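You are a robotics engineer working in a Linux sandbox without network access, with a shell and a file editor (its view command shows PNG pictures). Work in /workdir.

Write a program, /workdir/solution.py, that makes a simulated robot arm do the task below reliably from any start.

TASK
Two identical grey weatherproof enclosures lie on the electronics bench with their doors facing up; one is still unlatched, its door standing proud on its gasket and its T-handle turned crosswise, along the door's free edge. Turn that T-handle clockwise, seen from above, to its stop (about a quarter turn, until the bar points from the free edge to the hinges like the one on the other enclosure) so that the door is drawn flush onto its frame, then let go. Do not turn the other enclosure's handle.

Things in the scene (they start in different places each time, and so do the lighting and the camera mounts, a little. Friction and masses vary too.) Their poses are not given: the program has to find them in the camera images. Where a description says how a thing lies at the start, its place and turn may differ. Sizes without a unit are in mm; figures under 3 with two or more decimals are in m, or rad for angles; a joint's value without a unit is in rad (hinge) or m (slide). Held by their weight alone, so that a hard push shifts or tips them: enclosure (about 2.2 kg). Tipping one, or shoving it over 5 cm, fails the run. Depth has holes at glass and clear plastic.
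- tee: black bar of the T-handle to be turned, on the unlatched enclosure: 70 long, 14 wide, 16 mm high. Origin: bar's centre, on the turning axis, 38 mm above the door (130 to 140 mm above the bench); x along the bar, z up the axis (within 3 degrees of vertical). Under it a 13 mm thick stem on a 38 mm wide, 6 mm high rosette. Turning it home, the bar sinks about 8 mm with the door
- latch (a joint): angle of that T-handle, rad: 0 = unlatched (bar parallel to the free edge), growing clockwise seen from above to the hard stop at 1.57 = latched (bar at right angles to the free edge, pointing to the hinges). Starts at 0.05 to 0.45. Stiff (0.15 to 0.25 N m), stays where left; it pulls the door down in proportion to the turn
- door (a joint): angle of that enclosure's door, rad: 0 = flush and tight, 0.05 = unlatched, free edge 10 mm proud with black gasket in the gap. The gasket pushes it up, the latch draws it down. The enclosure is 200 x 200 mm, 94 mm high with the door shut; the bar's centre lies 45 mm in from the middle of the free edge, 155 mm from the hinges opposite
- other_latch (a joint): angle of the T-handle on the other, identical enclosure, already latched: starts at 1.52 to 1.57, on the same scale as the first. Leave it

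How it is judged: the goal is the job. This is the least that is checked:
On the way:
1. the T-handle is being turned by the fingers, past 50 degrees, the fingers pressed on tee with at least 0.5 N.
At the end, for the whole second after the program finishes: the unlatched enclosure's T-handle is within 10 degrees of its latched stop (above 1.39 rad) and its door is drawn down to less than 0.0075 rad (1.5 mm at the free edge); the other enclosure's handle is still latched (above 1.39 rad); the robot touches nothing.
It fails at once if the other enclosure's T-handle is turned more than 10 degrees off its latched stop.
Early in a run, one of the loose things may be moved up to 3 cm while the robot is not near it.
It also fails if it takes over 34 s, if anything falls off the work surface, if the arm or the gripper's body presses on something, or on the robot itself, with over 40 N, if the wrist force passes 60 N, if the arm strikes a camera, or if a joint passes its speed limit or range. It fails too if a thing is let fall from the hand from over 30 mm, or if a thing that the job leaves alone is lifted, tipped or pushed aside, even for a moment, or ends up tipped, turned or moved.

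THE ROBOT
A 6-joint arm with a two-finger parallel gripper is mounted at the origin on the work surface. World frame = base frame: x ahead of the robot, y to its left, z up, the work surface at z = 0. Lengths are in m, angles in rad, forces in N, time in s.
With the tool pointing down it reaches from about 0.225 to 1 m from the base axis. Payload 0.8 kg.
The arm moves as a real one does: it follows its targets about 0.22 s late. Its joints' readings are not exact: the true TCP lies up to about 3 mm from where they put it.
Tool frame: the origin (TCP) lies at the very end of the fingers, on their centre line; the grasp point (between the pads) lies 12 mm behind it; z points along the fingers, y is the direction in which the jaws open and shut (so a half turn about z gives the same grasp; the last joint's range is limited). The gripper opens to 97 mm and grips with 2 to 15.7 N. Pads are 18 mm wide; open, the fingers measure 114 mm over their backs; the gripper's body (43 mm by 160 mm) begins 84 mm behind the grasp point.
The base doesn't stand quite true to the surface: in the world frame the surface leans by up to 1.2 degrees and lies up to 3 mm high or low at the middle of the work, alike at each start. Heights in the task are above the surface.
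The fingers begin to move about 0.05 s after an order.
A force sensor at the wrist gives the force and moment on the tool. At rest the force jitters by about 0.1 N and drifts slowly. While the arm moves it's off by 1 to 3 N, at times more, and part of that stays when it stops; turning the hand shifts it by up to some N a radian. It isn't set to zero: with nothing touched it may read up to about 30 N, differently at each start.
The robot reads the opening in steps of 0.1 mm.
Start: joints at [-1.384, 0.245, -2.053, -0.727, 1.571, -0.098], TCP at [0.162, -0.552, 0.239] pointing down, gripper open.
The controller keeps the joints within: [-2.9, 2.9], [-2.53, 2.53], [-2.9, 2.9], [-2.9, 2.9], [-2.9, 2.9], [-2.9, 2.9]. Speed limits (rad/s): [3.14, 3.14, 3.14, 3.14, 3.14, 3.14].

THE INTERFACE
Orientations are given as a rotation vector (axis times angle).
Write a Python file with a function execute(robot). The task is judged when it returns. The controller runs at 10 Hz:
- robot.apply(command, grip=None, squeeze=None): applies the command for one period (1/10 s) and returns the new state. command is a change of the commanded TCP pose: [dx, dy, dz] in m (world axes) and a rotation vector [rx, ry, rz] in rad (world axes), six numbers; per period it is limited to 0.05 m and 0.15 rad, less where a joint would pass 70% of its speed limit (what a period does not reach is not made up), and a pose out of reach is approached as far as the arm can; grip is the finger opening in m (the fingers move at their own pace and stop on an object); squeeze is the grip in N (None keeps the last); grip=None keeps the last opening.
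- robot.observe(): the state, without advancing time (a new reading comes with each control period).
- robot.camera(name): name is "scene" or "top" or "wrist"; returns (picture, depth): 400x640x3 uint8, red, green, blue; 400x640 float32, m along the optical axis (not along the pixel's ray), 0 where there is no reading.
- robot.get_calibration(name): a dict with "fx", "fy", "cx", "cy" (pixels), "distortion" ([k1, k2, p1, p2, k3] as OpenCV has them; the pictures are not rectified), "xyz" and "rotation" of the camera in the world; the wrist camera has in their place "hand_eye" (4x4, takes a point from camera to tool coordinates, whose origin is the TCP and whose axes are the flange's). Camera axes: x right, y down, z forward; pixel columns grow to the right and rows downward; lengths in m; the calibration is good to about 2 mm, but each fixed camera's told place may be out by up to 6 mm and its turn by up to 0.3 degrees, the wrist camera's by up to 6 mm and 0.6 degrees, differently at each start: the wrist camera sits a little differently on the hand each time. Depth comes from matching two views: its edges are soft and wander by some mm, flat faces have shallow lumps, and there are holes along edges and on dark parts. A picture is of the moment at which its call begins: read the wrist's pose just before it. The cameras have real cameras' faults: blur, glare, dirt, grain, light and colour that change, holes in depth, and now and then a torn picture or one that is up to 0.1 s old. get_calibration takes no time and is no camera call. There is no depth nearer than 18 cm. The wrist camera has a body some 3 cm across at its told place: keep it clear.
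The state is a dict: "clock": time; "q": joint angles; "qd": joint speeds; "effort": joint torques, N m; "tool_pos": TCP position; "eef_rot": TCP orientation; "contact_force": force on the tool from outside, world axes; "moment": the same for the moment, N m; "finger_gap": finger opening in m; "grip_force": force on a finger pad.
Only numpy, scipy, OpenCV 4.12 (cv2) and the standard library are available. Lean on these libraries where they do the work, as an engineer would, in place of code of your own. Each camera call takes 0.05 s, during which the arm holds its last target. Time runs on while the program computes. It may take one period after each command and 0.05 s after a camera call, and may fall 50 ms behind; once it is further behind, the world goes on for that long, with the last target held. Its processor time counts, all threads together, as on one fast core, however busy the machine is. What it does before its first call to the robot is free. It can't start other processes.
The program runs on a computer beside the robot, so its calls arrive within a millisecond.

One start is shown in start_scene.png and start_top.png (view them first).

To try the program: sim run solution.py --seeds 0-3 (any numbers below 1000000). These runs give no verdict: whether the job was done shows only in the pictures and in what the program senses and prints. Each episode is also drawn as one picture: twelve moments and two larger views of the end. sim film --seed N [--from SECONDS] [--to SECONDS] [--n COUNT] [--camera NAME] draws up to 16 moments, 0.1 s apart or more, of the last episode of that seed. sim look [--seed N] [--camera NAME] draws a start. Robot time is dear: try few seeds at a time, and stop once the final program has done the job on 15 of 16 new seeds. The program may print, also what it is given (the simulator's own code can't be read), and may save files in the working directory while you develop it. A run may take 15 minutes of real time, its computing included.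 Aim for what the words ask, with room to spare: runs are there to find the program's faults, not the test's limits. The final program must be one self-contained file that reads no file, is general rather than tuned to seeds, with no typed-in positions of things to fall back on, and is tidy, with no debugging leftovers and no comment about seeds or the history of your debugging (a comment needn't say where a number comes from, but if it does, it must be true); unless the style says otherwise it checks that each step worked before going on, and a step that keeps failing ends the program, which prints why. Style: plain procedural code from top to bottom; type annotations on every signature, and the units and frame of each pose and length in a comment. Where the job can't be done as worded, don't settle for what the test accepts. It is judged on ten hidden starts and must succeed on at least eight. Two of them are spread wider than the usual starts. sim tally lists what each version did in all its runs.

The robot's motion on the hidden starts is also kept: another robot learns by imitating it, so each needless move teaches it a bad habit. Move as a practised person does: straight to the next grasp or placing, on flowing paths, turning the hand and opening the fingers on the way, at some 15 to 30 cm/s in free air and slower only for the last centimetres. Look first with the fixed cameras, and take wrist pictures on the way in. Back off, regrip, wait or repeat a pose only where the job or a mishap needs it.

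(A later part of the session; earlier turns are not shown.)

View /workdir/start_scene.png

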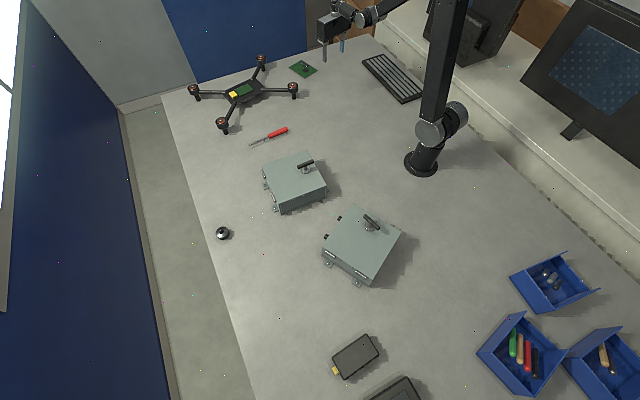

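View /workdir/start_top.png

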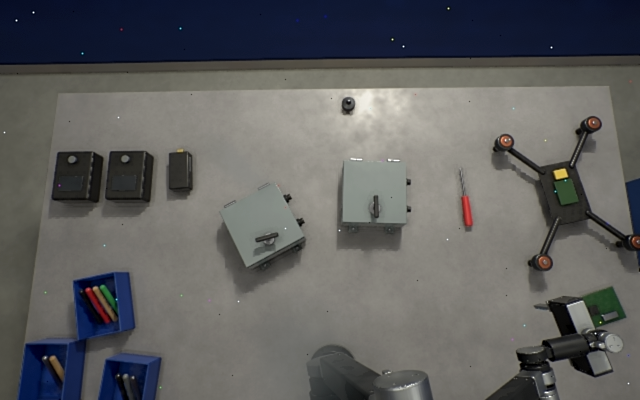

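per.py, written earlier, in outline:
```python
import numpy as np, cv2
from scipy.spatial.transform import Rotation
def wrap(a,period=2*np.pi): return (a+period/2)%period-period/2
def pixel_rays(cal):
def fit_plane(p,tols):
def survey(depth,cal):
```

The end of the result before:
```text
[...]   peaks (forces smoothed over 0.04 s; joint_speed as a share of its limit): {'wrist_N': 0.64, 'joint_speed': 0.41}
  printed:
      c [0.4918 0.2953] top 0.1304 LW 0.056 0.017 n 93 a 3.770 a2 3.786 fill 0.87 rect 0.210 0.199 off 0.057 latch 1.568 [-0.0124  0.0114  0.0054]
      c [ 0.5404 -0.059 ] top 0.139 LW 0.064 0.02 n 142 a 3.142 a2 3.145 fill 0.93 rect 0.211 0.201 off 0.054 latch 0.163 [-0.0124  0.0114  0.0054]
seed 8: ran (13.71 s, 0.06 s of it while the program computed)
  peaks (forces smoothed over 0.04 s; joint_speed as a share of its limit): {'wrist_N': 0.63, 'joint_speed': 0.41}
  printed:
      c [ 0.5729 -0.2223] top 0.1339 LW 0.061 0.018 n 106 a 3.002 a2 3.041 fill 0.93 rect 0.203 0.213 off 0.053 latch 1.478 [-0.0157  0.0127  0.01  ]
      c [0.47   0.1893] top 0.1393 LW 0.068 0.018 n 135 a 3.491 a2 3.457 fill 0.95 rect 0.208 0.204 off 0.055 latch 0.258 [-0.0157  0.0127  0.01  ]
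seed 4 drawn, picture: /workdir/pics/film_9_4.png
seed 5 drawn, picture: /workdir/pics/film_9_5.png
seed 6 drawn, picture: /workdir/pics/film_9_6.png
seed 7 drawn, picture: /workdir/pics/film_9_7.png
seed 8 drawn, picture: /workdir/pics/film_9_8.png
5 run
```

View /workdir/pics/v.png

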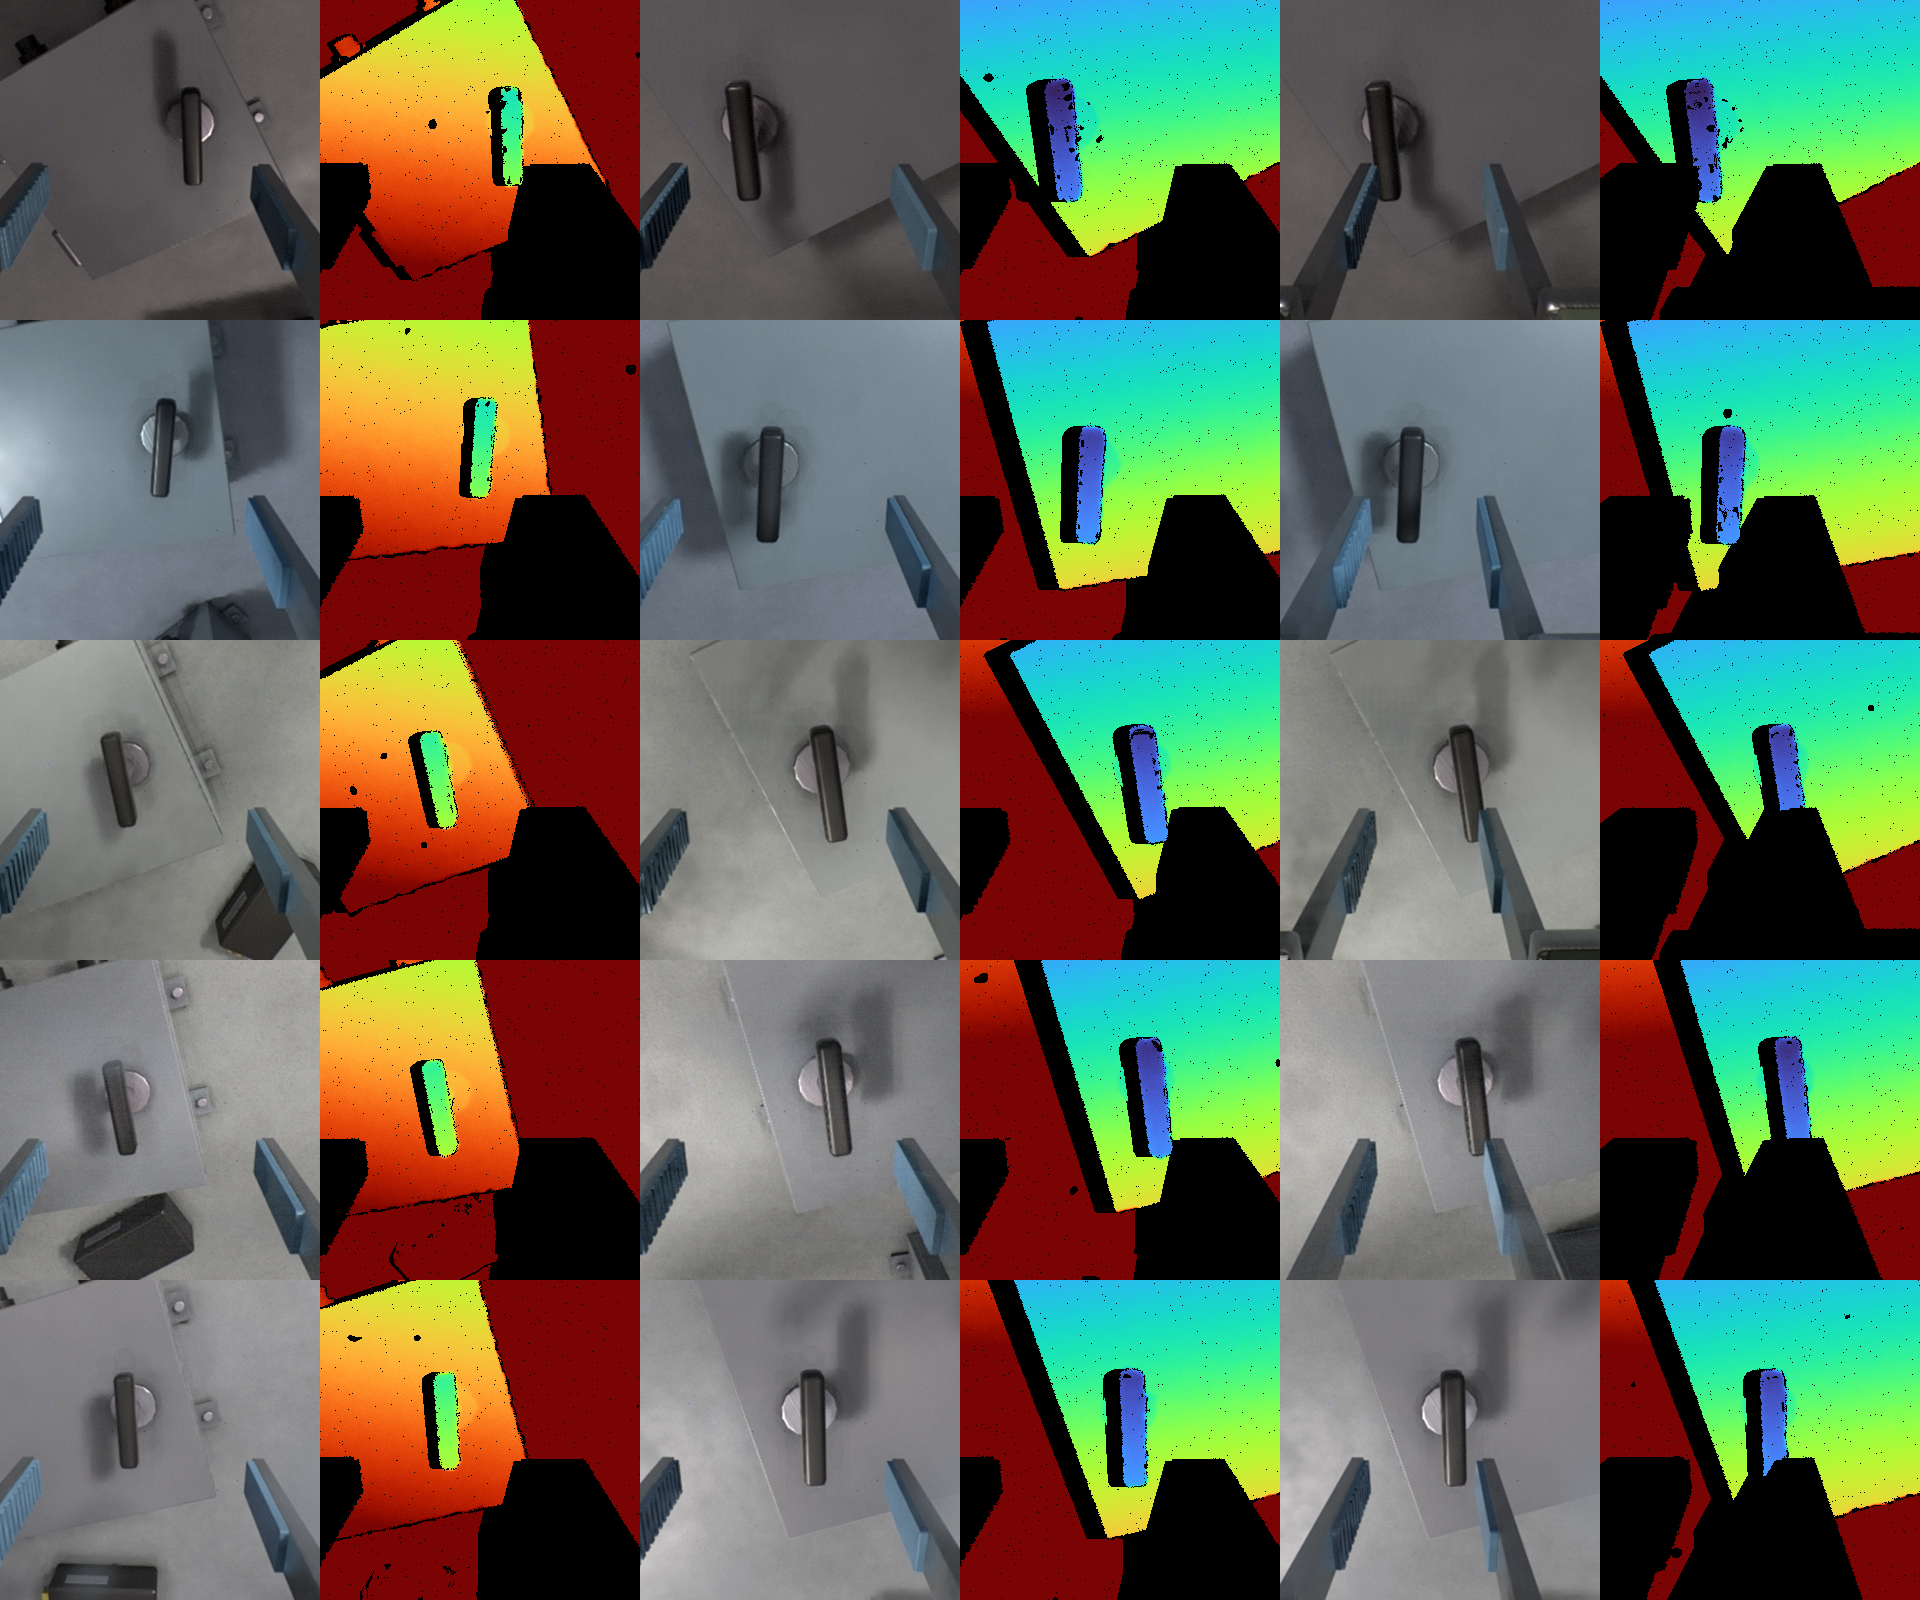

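```bash
cd /workdir; cat > an.py <<'E'
import pickle,glob,numpy as np,cv2,time
from per import *
np.set_printoptions(precision=2,suppress=True,linewidth=160)
def bar(P,ok,g):
    m=(ok&(np.hypot(P[...,0]-g[0],P[...,1]-g[1])<0.085)&(np.abs(P[...,2]-g[2]-0.005)<0.02)).astype(np.uint8)
    n,lab,st,_=cv2.connectedComponentsWithStats(cv2.morphologyEx(m,cv2.MORPH_CLOSE,np.ones((7,7))))
    b=P[(lab==1+np.argmax(st[1:,4]))&(m>0)]
    top=np.median(b[:,2]);b=b[np.abs(b[:,2]-top)<0.008]
    c,(w,h),a=cv2.minAreaRect(b[:,:2].astype(np.float32))
    a=np.radians(a)+(np.pi/2 if h>w else 0)
    ww,v=np.linalg.eigh(np.cov(b[:,:2].T))
    return np.r_[c,top-0.008],wrap(a,np.pi),max(w,h),min(w,h),wrap(np.arctan2(v[1,1],v[0,1]),np.pi)
def tips(dp):
    hole=cv2.morphologyEx((dp==0).astype(np.uint8),cv2.MORPH_OPEN,np.ones((5,5)))
    n,lab,st,_=cv2.connectedComponentsWithStats(hole)
    o=[]
    for i in sorted(np.argsort(-st[1:,4])[:2]+1,key=lambda i:st[i,0]):
        m=lab==i; t=np.argmax(m.sum(1)>25)
        o.append((t,np.mean([np.flatnonzero(m[r])[-1] for r in range(t+8,t+25)]),np.mean([np.flatnonzero(m[r])[-1] for r in range(t+2,t+6)])))
    return o
for f in sorted(glob.glob('data/c_*.pkl')):
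    d=pickle.load(open(f,'rb'));cal=d['cal'];rays=pixel_rays(cal);H=cal['hand_eye']
    print(f,d['e']);res=[]
    for tag,s,(im,dp) in d['shots'][1:7]:
        R=Rotation.from_rotvec(s['eef_rot']).as_matrix()
        P=(rays*dp[...,None])@(R@H[:3,:3]).T+R@H[:3,3]+s['tool_pos']
        c,a,L,W,a2=bar(P,dp>0,d['e']['pos']);res.append((c,R))
        print(' ',tag,c*1000,'%.3f %.3f L %.1f W %.1f'%(a,a2,L*1e3,W*1e3),'q6 %.2f'%s['q'][5],'F',s['contact_force'],s['moment'])
    dp=d['shots'][0][2][1];t=tips(dp);gap=d['shots'][0][1]['finger_gap']
    for i,j in((0,3),(1,4),(2,5)):
        e=res[i][1].T@(res[i][0]-res[j][0])/2
        print('  err tool',e*1000)
    # fingertip position as seen with the told calibration, on the plane z=0 of the tool
    def at(u,v):
        r=H[:3,:3]@rays[int(round(v)),int(round(u))];return H[:3,3]-r*H[2,3]/r[2]
    print('  tips',t,gap)
    print('  L',at(t[0][1],t[0][0])[0]*1e3-e[0]*1e3,(at(t[0][1],t[0][0]+16)[1]+gap/2-e[1])*1e3,' R',at(t[1][2],t[1][0])[0]*1e3-e[0]*1e3,(at(t[1][2],t[1][0]+4)[1]-gap/2-e[1])*1e3)
d=pickle.load(open(f,'rb'))
for s,p,y in d['log'][:44:2]+d['log'][-11:]: print(round(s['clock'],2),(s['tool_pos']-p)*1e3,s['contact_force'],s['moment'],s['finger_gap'])
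E
python3 an.py
```

```text
data/c_1799212764125248461.pkl {'pos': array([ 0.5 , -0.13,  0.12]), 'yaw': np.float64(1.3322356870187344), 'free': np.float64(3.4147113581938906), 'latch': np.float64(0.5116793443802603)}
  h9 [ 477.5  -120.24  133.04] 1.384 1.382 L 70.4 W 13.8 q6 1.45 F [  2.88 -11.22  -2.26] [-0.73 -0.09 -0.48]
  h45 [ 477.12 -119.83  132.85] 1.386 1.396 L 71.9 W 14.3 q6 1.45 F [  3.13 -11.33  -2.32] [-0.74 -0.11 -0.47]
  h45 [ 477.26 -120.62  132.88] 1.389 1.392 L 72.6 W 13.8 q6 1.45 F [  3.05 -11.52  -2.45] [-0.73 -0.11 -0.47]
  h9 [ 481.84 -113.23  132.87] 1.389 1.384 L 70.1 W 13.1 q6 -1.69 F [  2.55 -13.64  -2.13] [-0.81 -0.23  0.57]
  h45 [ 481.78 -113.6   132.67] 1.387 1.393 L 71.3 W 14.0 q6 -1.69 F [  2.92 -13.88  -2.24] [-0.83 -0.24  0.57]
  h45 [ 481.62 -113.8   132.67] 1.382 1.375 L 71.6 W 14.0 q6 -1.69 F [  2.65 -13.98  -2.08] [-0.83 -0.24  0.57]
  err tool [ 3.92  1.28 -0.08]
  err tool [ 3.57  1.53 -0.08]
  err tool [ 3.83  1.31 -0.1 ]
  tips [(np.int64(243), np.float64(208.1764705882353), np.float64(207.0)), (np.int64(244), np.float64(441.1764705882353), np.float64(432.5))] 0.096516
  L 10.703465256580555 0.12014745162419022  R 10.093867880065316 8.521575335320247
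data/c_1799212764452233165.pkl {'pos': array([ 0.54, -0.06,  0.13]), 'yaw': np.float64(1.4117491462401517), 'free': np.float64(3.145467690035028), 'latch': np.float64(0.16292221699997977)}
  h9 [532.63 -60.57 137.83] 1.342 1.340 L 70.5 W 14.0 q6 1.52 F [ 2.68 -9.4   1.01] [-0.23 -0.06 -0.03]
  h45 [532.53 -60.76 137.73] 1.342 1.351 L 72.5 W 13.9 q6 1.52 F [ 2.7  -9.47  1.07] [-0.22 -0.07 -0.03]
  h45 [532.59 -60.58 137.82] 1.343 1.348 L 71.9 W 13.9 q6 1.52 F [ 2.81 -9.51  0.87] [-0.22 -0.07 -0.02]
  h9 [528.82 -62.74 137.92] 1.341 1.341 L 72.4 W 13.6 q6 -1.63 F [ 0.47 -9.61  0.98] [-0.21 -0.01  0.06]
  h45 [528.36 -63.07 137.75] 1.342 1.340 L 71.8 W 13.5 q6 -1.63 F [ 0.37 -9.56  1.18] [-0.2  -0.01  0.06]
  h45 [528.13 -62.99 137.77] 1.333 1.345 L 72.2 W 13.4 q6 -1.63 F [ 0.49 -9.72  1.04] [-0.21 -0.    0.06]
  err tool [-1.38 -1.71  0.04]
  err tool [-1.47 -1.87  0.01]
  err tool [-1.55 -2.01 -0.03]
  tips [(np.int64(256), np.float64(200.05882352941177), np.float64(197.75)), (np.int64(255), np.float64(434.6470588235294), np.float64(426.75))] 0.096516
  L 9.403803220038641 -1.0724023967118552  R 9.8304402439031 10.03303051148498
data/c_1799212764494002905.pkl {'pos': array([0.51, 0.21, 0.13]), 'yaw': np.float64(0.8546491934971975), 'free': np.float64(2.8755363359462063), 'latch': np.float64(0.4500908156541117)}
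  h9 [531.24 204.18 134.41] 0.995 1.011 L 71.0 W 15.0 q6 2.58 F [-11.09   0.95  -3.52] [0.01 0.35 0.13]
  h45 [531.03 203.97 134.41] 1.007 1.024 L 72.0 W 14.7 q6 2.58 F [-11.08   0.85  -3.23] [-0.01  0.34  0.12]
  h45 [531.24 204.14 134.41] 1.014 1.022 L 73.3 W 13.8 q6 2.58 F [-11.09   0.64  -3.13] [-0.01  0.34  0.13]
  h9 [531.19 204.1  134.33] 1.015 1.014 L 71.7 W 13.7 q6 -0.56 F [-8.04 -0.63 -3.32] [ 0.03  0.24 -0.09]
  h45 [531.62 204.35 134.47] 1.022 1.019 L 71.9 W 14.2 q6 -0.56 F [-8.25 -0.51 -3.  ] [ 0.02  0.25 -0.08]
  h45 [531.66 204.03 134.44] 1.014 1.024 L 71.9 W 14.4 q6 -0.56 F [-8.23 -0.55 -3.42] [ 0.02  0.24 -0.1 ]
  err tool [-0.05  0.01 -0.04]
  err tool [0.34 0.1  0.03]
  err tool [0.1  0.19 0.02]
  tips [(np.int64(248), np.float64(207.1764705882353), np.float64(204.5)), (np.int64(247), np.float64(435.2352941176471), np.float64(426.25))] 0.096516
  L 11.89521398220123 0.5057752008127245  R 12.313044810460172 6.972771671190401
data/c_1799212764537599376.pkl {'pos': array([0.46, 0.28, 0.14]), 'yaw': np.float64(1.08440352020234), 'free': np.float64(2.8691434177494717), 'latch': np.float64(0.21394357075223525)}
  h9 [488.94 276.99 146.78] 1.218 1.221 L 71.6 W 13.9 q6 2.49 F [-3.98 11.63  1.64] [ 0.39  0.14 -0.03]
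  h45 [488.39 277.02 146.6 ] 1.222 1.219 L 73.8 W 14.4 q6 2.49 F [-4.04 11.86  1.79] [ 0.41  0.14 -0.03]
  h45 [488.33 277.17 146.51] 1.226 1.222 L 73.6 W 14.5 q6 2.49 F [-4.18 11.59  1.68] [ 0.41  0.14 -0.04]
  h9 [490.83 274.54 146.68] 1.227 1.224 L 70.6 W 14.2 q6 -0.65 F [-7.9  10.23  1.42] [ 0.26  0.21 -0.11]
  h45 [490.84 273.93 146.57] 1.225 1.233 L 71.9 W 14.3 q6 -0.65 F [-7.81  9.7   1.58] [ 0.26  0.2  -0.11]
  h45 [491.13 275.04 146.51] 1.225 1.230 L 69.4 W 14.1 q6 -0.65 F [-7.77 10.02  1.46] [ 0.25  0.21 -0.11]
  err tool [-0.64  1.41 -0.05]
  err tool [-0.79  1.8  -0.02]
  err tool [-0.29  1.73  0.  ]
  tips [(np.int64(259), np.float64(205.1764705882353), np.float64(204.0)), (np.int64(258), np.float64(444.88235294117646), np.float64(436.0))] 0.096516
  L 6.5813857629114905 -2.5843667563679698  R 6.990639408033209 10.708715708265208
data/c_1799212772325583727.pkl {'pos': array([0.47, 0.19, 0.14]), 'yaw': np.float64(1.6286755175030339), 'free': np.float64(3.457294255404578), 'latch': np.float64(0.2578224111066483)}
  h9 [486.83 198.72 140.73] -1.476 -1.487 L 71.7 W 14.3 q6 1.78 F [-0.68  1.06  7.96] [ 0.13 -0.07  0.01]
  h45 [486.93 198.84 140.65] -1.476 -1.481 L 73.1 W 14.2 q6 1.78 F [-0.48  0.9   8.16] [ 0.12 -0.09  0.01]
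  h45 [486.84 198.2  140.7 ] -1.474 -1.475 L 73.0 W 14.5 q6 1.78 F [-0.77  0.94  8.1 ] [ 0.12 -0.07  0.02]
  h9 [483.64 195.01 140.91] -1.478 -1.476 L 69.6 W 13.8 q6 -1.36 F [3.08 4.51 8.14] [-0.12  0.07  0.02]
  h45 [483.58 193.22 141.05] -1.476 -1.475 L 72.1 W 14.1 q6 -1.36 F [3.44 4.73 8.02] [-0.12  0.08  0.  ]
  h45 [483.47 193.23 141.14] -1.482 -1.468 L 71.5 W 14.1 q6 -1.36 F [3.14 4.68 8.19] [-0.12  0.07  0.  ]
  err tool [-1.76 -1.7   0.09]
  err tool [-2.71 -1.83  0.2 ]
  err tool [-2.38 -1.82  0.22]
  tips [(np.int64(257), np.float64(199.52941176470588), np.float64(196.75)), (np.int64(259), np.float64(433.5882352941176), np.float64(425.75))] 0.096516
  L 9.704961716081804 -1.3211500791605744  R 8.567060889507415 9.564628413893752
0.26 [-0.74 -1.78  0.03] [-0.25  0.66  8.18] [ 0.13 -0.04  0.  ] 0.096516
0.46 [ -6.07 -14.33   1.2 ] [-0.81  1.01  8.43] [ 0.11 -0.04  0.01] 0.096516
0.66 [-10.72 -25.26   1.22] [0.2  0.11 8.81] [ 0.12 -0.04  0.01] 0.096516
0.86 [-14.32 -35.57   1.51] [1.13 0.46 6.49] [ 0.12 -0.04  0.01] 0.096516
1.06 [-17.68 -44.82   1.81] [0.99 0.22 8.45] [ 0.12 -0.04  0.01] 0.096516
1.26 [-20.55 -52.61   2.07] [0.94 1.85 6.3 ] [ 0.12 -0.06  0.01] 0.096516
1.46 [-22.68 -58.64   2.26] [-1.34 -0.66  8.13] [ 0.13 -0.05  0.01] 0.096516
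1.66 [-24.05 -63.05   2.46] [-1.1   0.21  8.  ] [ 0.12 -0.06  0.02] 0.096516
1.86 [-24.33 -66.31   3.06] [-1.22  1.94  7.17] [ 0.12 -0.05  0.01] 0.096516
2.06 [-24.53 -67.25   2.99] [-0.11  0.95  7.18] [ 0.14 -0.06  0.01] 0.096516
2.26 [-24.44 -66.47   2.84] [1.84 1.71 7.06] [ 0.13 -0.07  0.02] 0.096516
2.46 [-28.27 -62.43   1.78] [0.52 1.33 5.81] [ 0.14 -0.05  0.01] 0.096516
2.66 [-27.66 -58.86   1.73] [0.23 0.95 5.99] [ 0.13 -0.07  0.01] 0.096516
2.86 [-25.69 -53.37   1.98] [ 0.14 -1.17  8.71] [ 0.13 -0.06  0.01] 0.096516
3.06 [-22.88 -45.79   2.12] [-3.78 -0.63  8.11] [ 0.13 -0.09  0.02] 0.096516
3.26 [-19.02 -36.18   2.3 ] [-0.1   1.48  6.79] [ 0.13 -0.08  0.03] 0.096516
3.46 [-13.92 -24.55   2.66] [-1.6   1.59  8.04] [ 0.14 -0.06  0.02] 0.096516
3.66 [ -5.97 -10.98   1.91] [0.31 0.85 8.71] [ 0.14 -0.08  0.02] 0.096516
3.86 [-1.39 -2.67  0.88] [0.37 0.57 7.86] [ 0.13 -0.07  0.01] 0.096516
4.06 [-0.29 -1.04  0.8 ] [-0.7   1.16  7.86] [ 0.13 -0.07  0.02] 0.096516
4.26 [ 0.   -0.7   0.81] [-0.68  1.06  7.96] [ 0.13 -0.07  0.01] 0.096516
4.51 [ 0.06 -0.55  8.76] [-0.73  0.56  8.17] [ 0.12 -0.05  0.  ] 0.096516
11.26 [ 0.23 -0.56  1.06] [3.44 4.73 8.02] [-0.12  0.08  0.  ] 0.096516
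11.46 [ 0.14 -0.51  0.88] [3.34 4.6  8.02] [-0.12  0.07  0.  ] 0.093366
11.56 [ 0.13 -0.51  0.84] [3.38 4.65 7.97] [-0.12  0.07  0.  ] 0.080514
11.66 [ 0.12 -0.51  0.82] [3.32 4.58 7.95] [-0.12  0.07  0.01] 0.066024
11.76 [ 0.11 -0.51  0.8 ] [3.33 4.61 7.98] [-0.12  0.08  0.01] 0.053046
11.86 [ 0.11 -0.51  0.79] [3.47 4.43 8.06] [-0.12  0.06  0.01] 0.0504
11.96 [ 0.11 -0.51  0.79] [3.34 4.56 8.04] [-0.11  0.08  0.01] 0.050022
12.06 [ 0.11 -0.52  0.79] [3.34 4.52 7.75] [-0.12  0.08  0.  ] 0.050022
12.16 [ 0.11 -0.51  0.79] [2.97 4.54 8.06] [-0.12  0.07  0.01] 0.050022
12.26 [ 0.11 -0.52  0.79] [3.43 4.44 8.21] [-0.12  0.07 -0.01] 0.050022
12.36 [ 0.11 -0.52  0.78] [3.5  4.5  8.03] [-0.13  0.08  0.01] 0.050022
```

```bash
cd /workdir; cat > solution.py <<'E'
"""Latch the unlatched enclosure by turning its T-handle clockwise to the stop.

Lengths are in m, angles in rad, forces in N, moments in N m and times in s.
A pose is the array [x, y, z, yaw] in the world frame: the TCP of the hand
pointing straight down, and the heading of the tool's x axis.
A handle is the array [x, y, z, yaw, latch]: the bar's centre and heading (either
way along it) in the world frame, and its clockwise turn from the free edge.
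"""
from typing import Any

import cv2
import numpy as np
from scipy.spatial.transform import Rotation

# The enclosure.
DOOR_HALF = 0.100           # m, half the door's side
BAR_OFF_CENTRE = 0.055      # m, door's centre to the turning axis, towards the free edge
BAR_HALF_HEIGHT = 0.008     # m
BAR_WIDTH = 0.014           # m
DOOR_LEVEL = (0.075, 0.120)  # m above the bench, band that holds a door's face
BAR_LEVEL = (0.120, 0.170)   # m above the bench, band that holds a bar
LATCH_STOP = np.pi / 2      # rad

# Corners of the fingers' outline in the wrist depth picture: m, tool frame, z = 0.
TIP_X = 0.0095              # edge of both tips on the camera's side
TIP_INNER_Y = -0.0009       # pad of the -y finger, from y = -gap / 2
TIP_BACK_Y = 0.0092         # back of the +y finger, from y = +gap / 2


def wrap(angle: float, period: float) -> float:
    """Bring an angle (rad) into [-period / 2, period / 2)."""
    return (angle + period / 2) % period - period / 2


def pixel_rays(calibration: dict) -> np.ndarray:
    """Ray of each pixel, 400x640x3, camera frame, scaled to z = 1."""
    matrix = np.array([[calibration["fx"], 0, calibration["cx"]],
                       [0, calibration["fy"], calibration["cy"]],
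                       [0, 0, 1]])
    pixels = np.dstack(np.meshgrid(np.arange(640.0), np.arange(400.0))).reshape(-1, 1, 2)
    flat = cv2.undistortPoints(pixels, matrix, np.asarray(calibration["distortion"]))
    return np.dstack([flat.reshape(400, 640, 2), np.ones((400, 640))]).astype(np.float32)


def rigid(rotvec: np.ndarray, position: np.ndarray) -> np.ndarray:
    """4x4 transform from a rotation vector (rad) and a position (m), in their frame."""
    transform = np.eye(4)
    transform[:3, :3] = Rotation.from_rotvec(rotvec).as_matrix()
    transform[:3, 3] = position
    return transform


def world_points(depth: np.ndarray, rays: np.ndarray, camera: np.ndarray) -> np.ndarray:
    """Point of each pixel (m, world; NaN without depth); camera is 4x4, camera to world."""
    depth = np.where(depth > 0, depth, np.float32("nan"))
    return cv2.transform(rays * depth[..., None], camera[:3])


def fit_bench(points: np.ndarray) -> np.ndarray:
    """The bench as [a, b, c] of z = a x + b y + c (m, world), from points (m, world)."""
    points = points[::3, ::3].reshape(-1, 3)
    points = points[(np.hypot(points[:, 0], points[:, 1]) < 0.9) & (np.abs(points[:, 2]) < 0.04)]
    terms = np.c_[points[:, :2], np.ones(len(points))]
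    plane = np.zeros(3)
    for tolerance in (0.04, 0.02, 0.01, 0.006):  # m
        close = np.abs(terms @ plane - points[:, 2]) < tolerance
        plane = np.linalg.lstsq(terms[close], points[close, 2], rcond=None)[0]
    return plane


def fit_door(offsets: np.ndarray, heights: np.ndarray) -> float | None:
    """Heading (rad, world) from the hinges to the free edge, or None if no door fits.

    offsets are points' xy from a bar's centre (m, world axes) and heights their
    heights above the bench (m). The door's square is swung about the bar until it
    holds the most points at door level and the fewest below.
    """
    near = np.flatnonzero((np.hypot(*offsets.T) < 0.2) & (heights < DOOR_LEVEL[1]))
    if len(near) < 500:
        return None
    near = near[::1 + len(near) // 6000]
    x, y = offsets[near].T
    on_door = heights[near] > DOOR_LEVEL[0]
    votes = np.where(on_door, 1, -1).astype(np.float32)
    heading = 0.0
    for span, count in ((np.pi, 37), (0.15, 31)):  # rad either way, coarse then fine
        headings = heading + np.linspace(-span, span, count)
        cos, sin = np.float32(np.cos(headings))[:, None], np.float32(np.sin(headings))[:, None]
        inset = DOOR_HALF - np.maximum(np.abs(cos * x + sin * y + BAR_OFF_CENTRE),
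                                       np.abs(cos * y - sin * x))  # m inside the square
        best = np.argmax(np.clip(inset / 0.008, -1, 1) @ votes)
        heading = headings[best]
    inside = inset[best] > 0
    return heading if inside.any() and on_door[inside].mean() > 0.75 else None


def find_handles(points: np.ndarray, bench: np.ndarray, tolerance: float) -> list[np.ndarray]:
    """All handles among a picture's points (m, world): bars, each with a door under it.

    tolerance (m) is how far a bar's measured length and width may be out.
    """
    heights = points[..., 2] - points[..., :2] @ np.float32(bench[:2]) - np.float32(bench[2])
    raised = (heights > BAR_LEVEL[0]) & (heights < BAR_LEVEL[1])
    joined = cv2.morphologyEx(raised.astype(np.uint8), cv2.MORPH_CLOSE, np.ones((5, 5)))
    _, labels, stats, _ = cv2.connectedComponentsWithStats(joined)
    handles = []
    for label in 1 + np.flatnonzero(stats[1:, cv2.CC_STAT_AREA] >= 25):
        left, top, width, height = stats[label, :4]
        box = np.s_[top:top + height, left:left + width]
        bar = points[box][(labels[box] == label) & raised[box]]
        top_z = np.percentile(bar[:, 2], 60)  # m, world
        bar = bar[np.abs(bar[:, 2] - top_z) < 0.012]
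        if len(bar) < 15:
            continue
        centre, sides, degrees = cv2.minAreaRect(np.ascontiguousarray(bar[:, :2]))
        if abs(max(sides) - 0.070) > tolerance or abs(min(sides) - BAR_WIDTH) > tolerance:
            continue
        yaw = np.radians(degrees) + (np.pi / 2 if sides[1] > sides[0] else 0)
        free_edge = fit_door(points[::2, ::2, :2].reshape(-1, 2) - np.float32(centre),
                             heights[::2, ::2].ravel())
        if free_edge is not None:
            latch = np.pi / 4 + wrap(free_edge + np.pi / 4 - yaw, np.pi)
            handles.append(np.array([*centre, top_z - BAR_HALF_HEIGHT, yaw, latch]))
    return handles


def locate_wrist_camera(depth: np.ndarray, rays: np.ndarray, told: np.ndarray,
                        gap: float) -> np.ndarray | None:
    """The hand-eye transform (4x4, camera to tool) moved to fit the open fingers, or None.

    The fingers are too near to have depth, so each is a sharp hole in the picture,
    whose top and right edges are the finger's own. gap is their opening (m).
    """
    holes = cv2.morphologyEx((depth == 0).astype(np.uint8), cv2.MORPH_OPEN, np.ones((9, 9)))
    _, labels, stats, centres = cv2.connectedComponentsWithStats(holes)
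    if len(stats) < 3:
        return None
    fingers = sorted(1 + np.argsort(stats[1:, cv2.CC_STAT_AREA])[-2:], key=lambda i: centres[i, 0])
    slopes = []  # dx/dz and dy/dz, tool frame, of the rays to each tip's top and right edge
    for label, below in zip(fingers, (16, 4)):
        hole = labels == label
        top = np.argmax(hole.sum(axis=1) > 30)
        row = min(top + below, len(depth) - 1)
        right = round(np.median(hole.shape[1] - 1 - np.argmax(hole[row - 3:row + 4, ::-1], axis=1)))
        to_top, to_right = rays[[top, row], right] @ told[:3, :3].T
        slopes.append((to_top[0] / to_top[2], to_right[1] / to_right[2]))
    (inner_dx, inner_dy), (back_dx, back_dy) = slopes
    inner_y, back_y = TIP_INNER_Y - gap / 2, TIP_BACK_Y + gap / 2
    distance = (back_y - inner_y) / max(back_dy - inner_dy, 1e-3)  # m behind the tips
    hand_eye = told.copy()
    hand_eye[:3, 3] = (TIP_X - distance * (inner_dx + back_dx) / 2,
                       inner_y - distance * inner_dy, -distance)
    plausible = (np.linalg.norm(hand_eye[:3, 3] - told[:3, 3]) < 0.011
                 and abs(inner_dx - back_dx) < 0.02)
    return hand_eye if plausible else None
E
cat > an2.py <<'E'
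import pickle,glob,time
from solution import *
cv2.setNumThreads(1)
np.set_printoptions(precision=4,suppress=True,linewidth=160)
for f in sorted(glob.glob('data/g_*.pkl')):
    d=pickle.load(open(f,'rb'))
    for n in ('top','top2','scene'):
        (im,dp),c=d[n];r=pixel_rays(c);t=time.time();P=world_points(dp,r,rigid(c['rotation'],c['xyz']));b=fit_bench(P)
        print(n,sorted(find_handles(P,b,0.025),key=lambda h:h[4]),'%.3f'%(time.time()-t))
    (im,dp),c=d['wrist'];print('  he',(locate_wrist_camera(dp,pixel_rays(c),c['hand_eye'],0.0965)-c['hand_eye'])[:3,3]*1e3)
for f in sorted(glob.glob('data/c_*.pkl')):
    d=pickle.load(open(f,'rb'));(im,dp),c=d['top']
    P=world_points(dp,pixel_rays(c),rigid(c['rotation'],c['xyz']));b=fit_bench(P)
    for h in find_handles(P,b,0.025):print('top',h,'free',wrap(h[3]+h[4],np.pi))
    r=pixel_rays(d['cal']);H0=d['cal']['hand_eye'];H=locate_wrist_camera(d['shots'][0][2][1],r,H0,0.0965);print('  he',(H-H0)[:3,3]*1e3)
    for tag,s,(im,dp) in d['shots'][1:]:
        t=time.time();P=world_points(dp,r,rigid(s['eef_rot'],s['tool_pos'])@H);hs=find_handles(P,b,0.005);t=time.time()-t
        H2=locate_wrist_camera(dp,r,H0,s['finger_gap'])
        print('   ',tag,hs,[round(wrap(h[3]+h[4],np.pi),3) for h in hs],'%.3f'%t,None if H2 is None else (H2-H0)[:3,3]*1e3)
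E
OMP_NUM_THREADS=1 python3 an2.py
```

```text
top [array([0.4556, 0.2386, 0.1316, 0.6299, 0.5818]), array([ 0.5199, -0.1122,  0.1198,  0.3638,  1.546 ])] 0.012
top2 [array([0.4576, 0.236 , 0.1317, 0.7559, 0.4658]), array([ 0.5167, -0.1142,  0.1202,  0.3792,  1.5406])] 0.011
scene [array([0.4396, 0.2328, 0.132 , 0.7792, 0.4125]), array([ 0.5062, -0.1188,  0.1198,  0.495 ,  1.4249])] 0.011
  he [ 3.3788 -1.6515  2.2752]
top [array([0.5397, 0.248 , 0.1349, 0.6761, 0.3211]), array([ 0.5142, -0.0887,  0.1277,  2.5675,  1.4768])] 0.010
top2 [array([0.5447, 0.2503, 0.1353, 0.617 , 0.3057]), array([ 0.5123, -0.0876,  0.1287,  2.4248,  1.6195])] 0.010
scene [array([0.5298, 0.2517, 0.1267, 0.569 , 0.3337]), array([ 0.5088, -0.0891,  0.1127,  2.5067,  1.4876])] 0.011
  he [ 4.7985 -1.2226 -0.4153]
top [array([ 0.4156, -0.1256,  0.1287,  1.1804,  0.2159]), array([0.5042, 0.2514, 0.126 , 2.4708, 1.668 ])] 0.010
top2 [array([ 0.4142, -0.1221,  0.1295,  1.1883,  0.1979]), array([0.5074, 0.2491, 0.1257, 2.6108, 1.528 ])] 0.009
scene [array([ 0.4073, -0.1249,  0.1252,  1.2283,  0.178 ]), array([0.5017, 0.2549, 0.1243, 2.6387, 1.4455])] 0.009
  he [ 0.0582 -0.2498  2.7329]
top [array([ 0.4321, -0.2355,  0.1197,  1.5227,  0.1181]), array([0.6233, 0.1881, 0.1135, 2.7797, 1.4991])] 0.010
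top2 [array([ 0.4356, -0.2335,  0.12  ,  1.6598, -0.029 ]), array([0.6235, 0.1865, 0.1144, 2.7496, 1.5337])] 0.009
scene [array([ 0.436 , -0.2497,  0.1212,  1.7409, -0.0756]), array([0.6247, 0.1773, 0.119 , 2.6257, 1.6131])] 0.011
  he [3.1339 4.0562 0.7403]
top [ 0.5048 -0.1312  0.1212  1.372   0.4779] free -1.2917304763960304
top [0.4098 0.3131 0.123  0.0645 1.5563] free -1.5207963267948967
  he [-3.9139 -1.7158 -1.7547]
    h9 [array([ 0.4796, -0.1161,  0.1351,  1.3841,  0.4212])] [np.float64(-1.336)] 0.005 [-3.5849 -1.4776 -2.466 ]
    h45 [array([ 0.4796, -0.1156,  0.1348,  1.3888,  0.4065])] [np.float64(-1.346)] 0.005 [-3.2604 -1.7177 -3.1665]
    h45 [] [] 0.003 [-3.9032 -1.7158 -1.7778]
    h9 [array([ 0.4789, -0.1181,  0.1349,  1.3863,  0.4735])] [np.float64(-1.282)] 0.006 [-3.5849 -1.4776 -2.466 ]
    h45 [array([ 0.4789, -0.1185,  0.1347,  1.3865,  0.4833])] [np.float64(-1.272)] 0.005 None
    h45 [array([ 0.4788, -0.1185,  0.1347,  1.3815,  0.4883])] [np.float64(-1.272)] 0.006 None
    narrow [array([ 0.479 , -0.1183,  0.1347,  1.3914,  0.4785])] [np.float64(-1.272)] 0.006 None
top [0.4929 0.2979 0.1244 0.6804 1.5085] free -0.9526646259971647
top [ 0.5417 -0.0569  0.1254  1.3237  0.227 ] free 1.550796326794897
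  he [0.3684 1.4018 2.1062]
    h9 [array([ 0.5313, -0.0599,  0.136 ,  1.3443,  0.2065])] [np.float64(1.551)] 0.006 [0.712  1.6505 1.423 ]
    h45 [array([ 0.5312, -0.0597,  0.1359,  1.3421,  0.1987])] [np.float64(1.541)] 0.006 [0.712  1.6505 1.423 ]
    h45 [array([ 0.5309, -0.0601,  0.136 ,  1.343 ,  0.2078])] [np.float64(1.551)] 0.006 [0.712  1.6505 1.423 ]
    h9 [array([ 0.53  , -0.0635,  0.1361,  1.3407,  0.2701])] [np.float64(-1.531)] 0.006 [0.712  1.6505 1.423 ]
    h45 [] [] 0.003 [0.712  1.6505 1.423 ]
    h45 [array([ 0.5293, -0.0639,  0.1359,  1.3335,  0.2873])] [np.float64(-1.521)] 0.006 [0.712  1.6505 1.423 ]
    narrow [] [] 0.003 None
top [0.5104 0.2173 0.1266 0.8863 0.3655] free 1.2517304763960295
top [ 0.501  -0.1904  0.1169  2.9409  1.5569] free 1.3562634015954638
  he [-0.491   0.0367 -4.634 ]
    h9 [array([0.5324, 0.2059, 0.1394, 0.9953, 0.2664])] [np.float64(1.262)] 0.006 [-0.4797  0.037  -4.6576]
    h45 [] [] 0.003 [-0.4797  0.037  -4.6576]
    h45 [] [] 0.003 [-0.4797  0.037  -4.6576]
    h9 [array([0.5309, 0.2032, 0.1392, 1.0107, 0.2956])] [np.float64(1.306)] 0.006 [-0.4797  0.037  -4.6576]
    h45 [array([0.5314, 0.2039, 0.1393, 1.0192, 0.2725])] [np.float64(1.292)] 0.006 [-0.4797  0.037  -4.6576]
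    h45 [array([0.5314, 0.2037, 0.1393, 1.0141, 0.2876])] [np.float64(1.302)] 0.006 [-0.4797  0.037  -4.6576]
    narrow [] [] 0.003 None
top [ 0.4901 -0.0776  0.1307  2.8574  1.5459] free 1.2617304763960302
top [0.4638 0.2758 0.1363 1.0894 0.2268] free 1.3162634015954637
  he [ 0.3857 -1.8784  5.0883]
    h9 [array([0.4908, 0.2768, 0.142 , 1.2192, 0.0825])] [np.float64(1.302)] 0.005 [ 0.397  -1.8784  5.0662]
    h45 [array([0.4901, 0.2763, 0.1419, 1.2218, 0.0799])] [np.float64(1.302)] 0.006 [ 0.397  -1.8784  5.0662]
    h45 [array([0.4899, 0.2763, 0.1418, 1.2261, 0.0757])] [np.float64(1.302)] 0.005 [ 0.397  -1.8784  5.0662]
    h9 [array([0.4891, 0.2747, 0.1419, 1.2271, 0.1391])] [np.float64(1.366)] 0.006 [ 0.724  -1.6483  4.4291]
    h45 [array([0.4892, 0.274 , 0.1418, 1.225 , 0.1312])] [np.float64(1.356)] 0.006 [ 0.724  -1.6483  4.4291]
    h45 [array([0.4891, 0.2742, 0.1417, 1.2252, 0.1311])] [np.float64(1.356)] 0.006 [ 0.724  -1.6483  4.4291]
    narrow [] [] 0.004 None
top [ 0.575  -0.2221  0.1221  3.1261  1.4817] free 1.466263401595464
top [0.4726 0.1898 0.1334 1.6481 0.2717] free -1.2217304763960302
  he [2.1609 1.8249 1.1371]
    h9 [array([0.485 , 0.197 , 0.1399, 1.6653, 0.2246])] [np.float64(-1.252)] 0.006 [2.1725 1.8255 1.1144]
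    h45 [] [] 0.003 [1.832  1.575  1.7803]
    h45 [] [] 0.004 [1.832  1.575  1.7803]
    h9 [array([0.4855, 0.1955, 0.1401, 1.6718, 0.268 ])] [np.float64(-1.202)] 0.005 [2.1725 1.8255 1.1144]
    h45 [array([0.4854, 0.1944, 0.1402, 1.6661, 0.2738])] [np.float64(-1.202)] 0.005 [2.1725 1.8255 1.1144]
    h45 [array([0.4855, 0.1942, 0.1403, 1.6653, 0.2746])] [np.float64(-1.202)] 0.005 [1.832  1.575  1.7803]
    narrow [] [] 0.003 None
```

```bash
cd /workdir; cat > an3.py <<'E'
import pickle,glob,time
from solution import *
np.set_printoptions(precision=1,suppress=True,linewidth=160)
img=np.full((1000,1600,3),255,np.uint8)
for k,f in enumerate(sorted(glob.glob('data/c_*.pkl'))):
    d=pickle.load(open(f,'rb'))
    r=pixel_rays(d['cal']);H0=d['cal']['hand_eye'];H=locate_wrist_camera(d['shots'][0][2][1],r,H0,0.0965)
    out={b:[] for b in(0.003,0.005,0.008,0.012)}
    for j,(tag,s,(im,dp)) in enumerate(d['shots'][1:7]):
        T=rigid(s['eef_rot'],s['tool_pos']);P=world_points(dp,r,T@H).reshape(-1,3);g=d['e']['pos']
        b=P[(np.hypot(*(P[:,:2]-g[:2]).T)<0.08)&(P[:,2]>g[2]-0.008)&(P[:,2]<g[2]+0.03)]
        top=np.percentile(b[:,2],60)
        for w in out:
            c,sd,a=cv2.minAreaRect(np.ascontiguousarray(b[abs(b[:,2]-top)<w,:2]));out[w].append((np.r_[c,0],max(sd),min(sd),T[:3,:3]))
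        if j<4:
            q=(b-np.r_[c,top])@T[:3,:3]
            for p in q: cv2.circle(img,(int(200+400*j+p[0]*4500),int(60+200*k+p[2]*4500)),0,(0,0,0))
    for w,o in out.items():
        print(k,w,[ (o[i][3].T@(o[i][0]-o[i+3][0]))[:2]*500 for i in range(3)],np.array([x[1] for x in o])*1e3,np.array([x[2] for x in o])*1e3)
cv2.imwrite('pics/v.png',img)
E
python3 an3.py
```

View /workdir/pics/v.png

```text
0 0.003 [array([ 1. , -0.6]), array([ 1.1, -0.5]), array([ 1.7, -0.6])] [67.8 67.5 68.6 67.6 68.5 67.8] [13.6 13.4 13.5 12.9 13.9 13.8]
0 0.005 [array([ 0.6, -0.5]), array([ 0.5, -0.5]), array([ 0.9, -0.5])] [68.8 69.  70.5 69.2 70.  68.8] [13.8 13.5 13.7 13.1 13.9 14. ]
0 0.008 [array([ 0. , -0.4]), array([-0.3, -0.2]), array([-0. , -0.4])] [70.4 71.9 72.6 70.1 71.3 71.3] [13.8 14.3 13.8 13.1 14.  14. ]
0 0.012 [array([-1.1, -0.1]), array([-1.5,  0. ]), array([-1.4, -0.1])] [71.8 73.6 75.  73.1 74.4 74.3] [15.1 14.8 14.9 13.1 14.  14. ]
1 0.003 [array([ 0.4, -0.6]), array([ 0.2, -0.8]), array([ 0.6, -0.8])] [67.5 69.4 67.1 68.2 68.3 68.8] [13.1 12.9 13.1 13.  13.1 13. ]
1 0.005 [array([-0. , -0.4]), array([ 0.1, -0.6]), array([ 0.1, -0.7])] [69.  69.9 68.9 69.8 69.6 70.1] [13.6 13.4 13.6 13.5 13.1 13.1]
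1 0.008 [array([-0.5, -0.3]), array([-0.9, -0.5]), array([-1.1, -0.6])] [70.5 71.8 71.6 70.6 71.8 72.2] [13.9 13.9 13.9 13.6 13.5 13.4]
1 0.012 [array([-1.9, -0.3]), array([-2.6, -0.5]), array([-2. , -0.5])] [72.2 75.  72.9 74.4 75.2 74.3] [14.2 14.2 14.7 13.6 13.5 13.5]
2 0.003 [array([ 0.6, -0.5]), array([ 0.9, -0.4]), array([ 1.2, -0.4])] [68.6 68.8 68.5 68.  68.2 67.9] [14.2 13.7 13.5 13.  13.5 13.6]
2 0.005 [array([ 0.2, -0.3]), array([ 0.7, -0.2]), array([ 0.5, -0.1])] [69.9 69.2 70.6 69.5 70.1 70.6] [14.5 14.1 13.8 13.3 13.6 13.6]
2 0.008 [array([-0.4,  0. ]), array([-0.2,  0.1]), array([-0.4,  0.2])] [70.3 72.  73.3 71.7 71.9 71.9] [15.  14.7 13.8 13.7 14.2 14.4]
2 0.012 [array([-1.5,  0.3]), array([-1. ,  0.3]), array([-0.9,  0.3])] [74.1 75.3 75.4 72.5 71.9 72. ] [15.  14.7 13.8 14.2 14.4 14.4]
3 0.003 [array([ 1. , -1.1]), array([ 1.4, -0.6]), array([ 1.4, -0.6])] [68.6 69.  68.1 67.7 67.  67.9] [13.3 14.2 14.  13.7 13.6 13.5]
3 0.005 [array([ 0.8, -0.7]), array([ 1. , -0.4]), array([ 0.7, -0.4])] [69.9 69.3 70.8 68.2 70.1 69.4] [13.6 14.2 14.4 14.1 13.8 13.6]
3 0.008 [array([-0.2, -0.5]), array([-0.1, -0.1]), array([ 0.4, -0.2])] [71.6 72.7 72.5 70.6 71.9 69.4] [13.9 14.4 14.5 14.2 14.3 14.1]
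3 0.012 [array([-1.3, -0.2]), array([-1.2,  0.2]), array([-1.1,  0.1])] [73.8 75.  74.3 72.7 74.1 73.9] [13.9 14.4 14.5 14.5 14.8 14.5]
4 0.003 [array([ 1.5, -0.1]), array([ 1.2, -0.4]), array([ 1.2, -0.4])] [67.9 69.3 69.3 67.9 68.  68.1] [13.9 13.6 13.6 12.8 13.3 13.2]
4 0.005 [array([ 1.2, -0.1]), array([ 0.6, -0.1]), array([ 0.6, -0.3])] [68.8 70.5 70.9 69.2 69.8 70.4] [14.2 14.  14.1 13.3 14.  13.7]
4 0.008 [array([0.4, 0.1]), array([-0.2, -0. ]), array([-0.2,  0. ])] [71.7 71.8 73.  69.6 72.1 71.5] [14.3 14.2 14.5 13.8 14.1 14.1]
4 0.012 [array([-0.8,  0.2]), array([-1.7,  0. ]), array([-1.7,  0.1])] [72.9 75.4 76.5 73.2 74.3 74.1] [14.4 14.3 14.7 14.  14.3 14.3]
```

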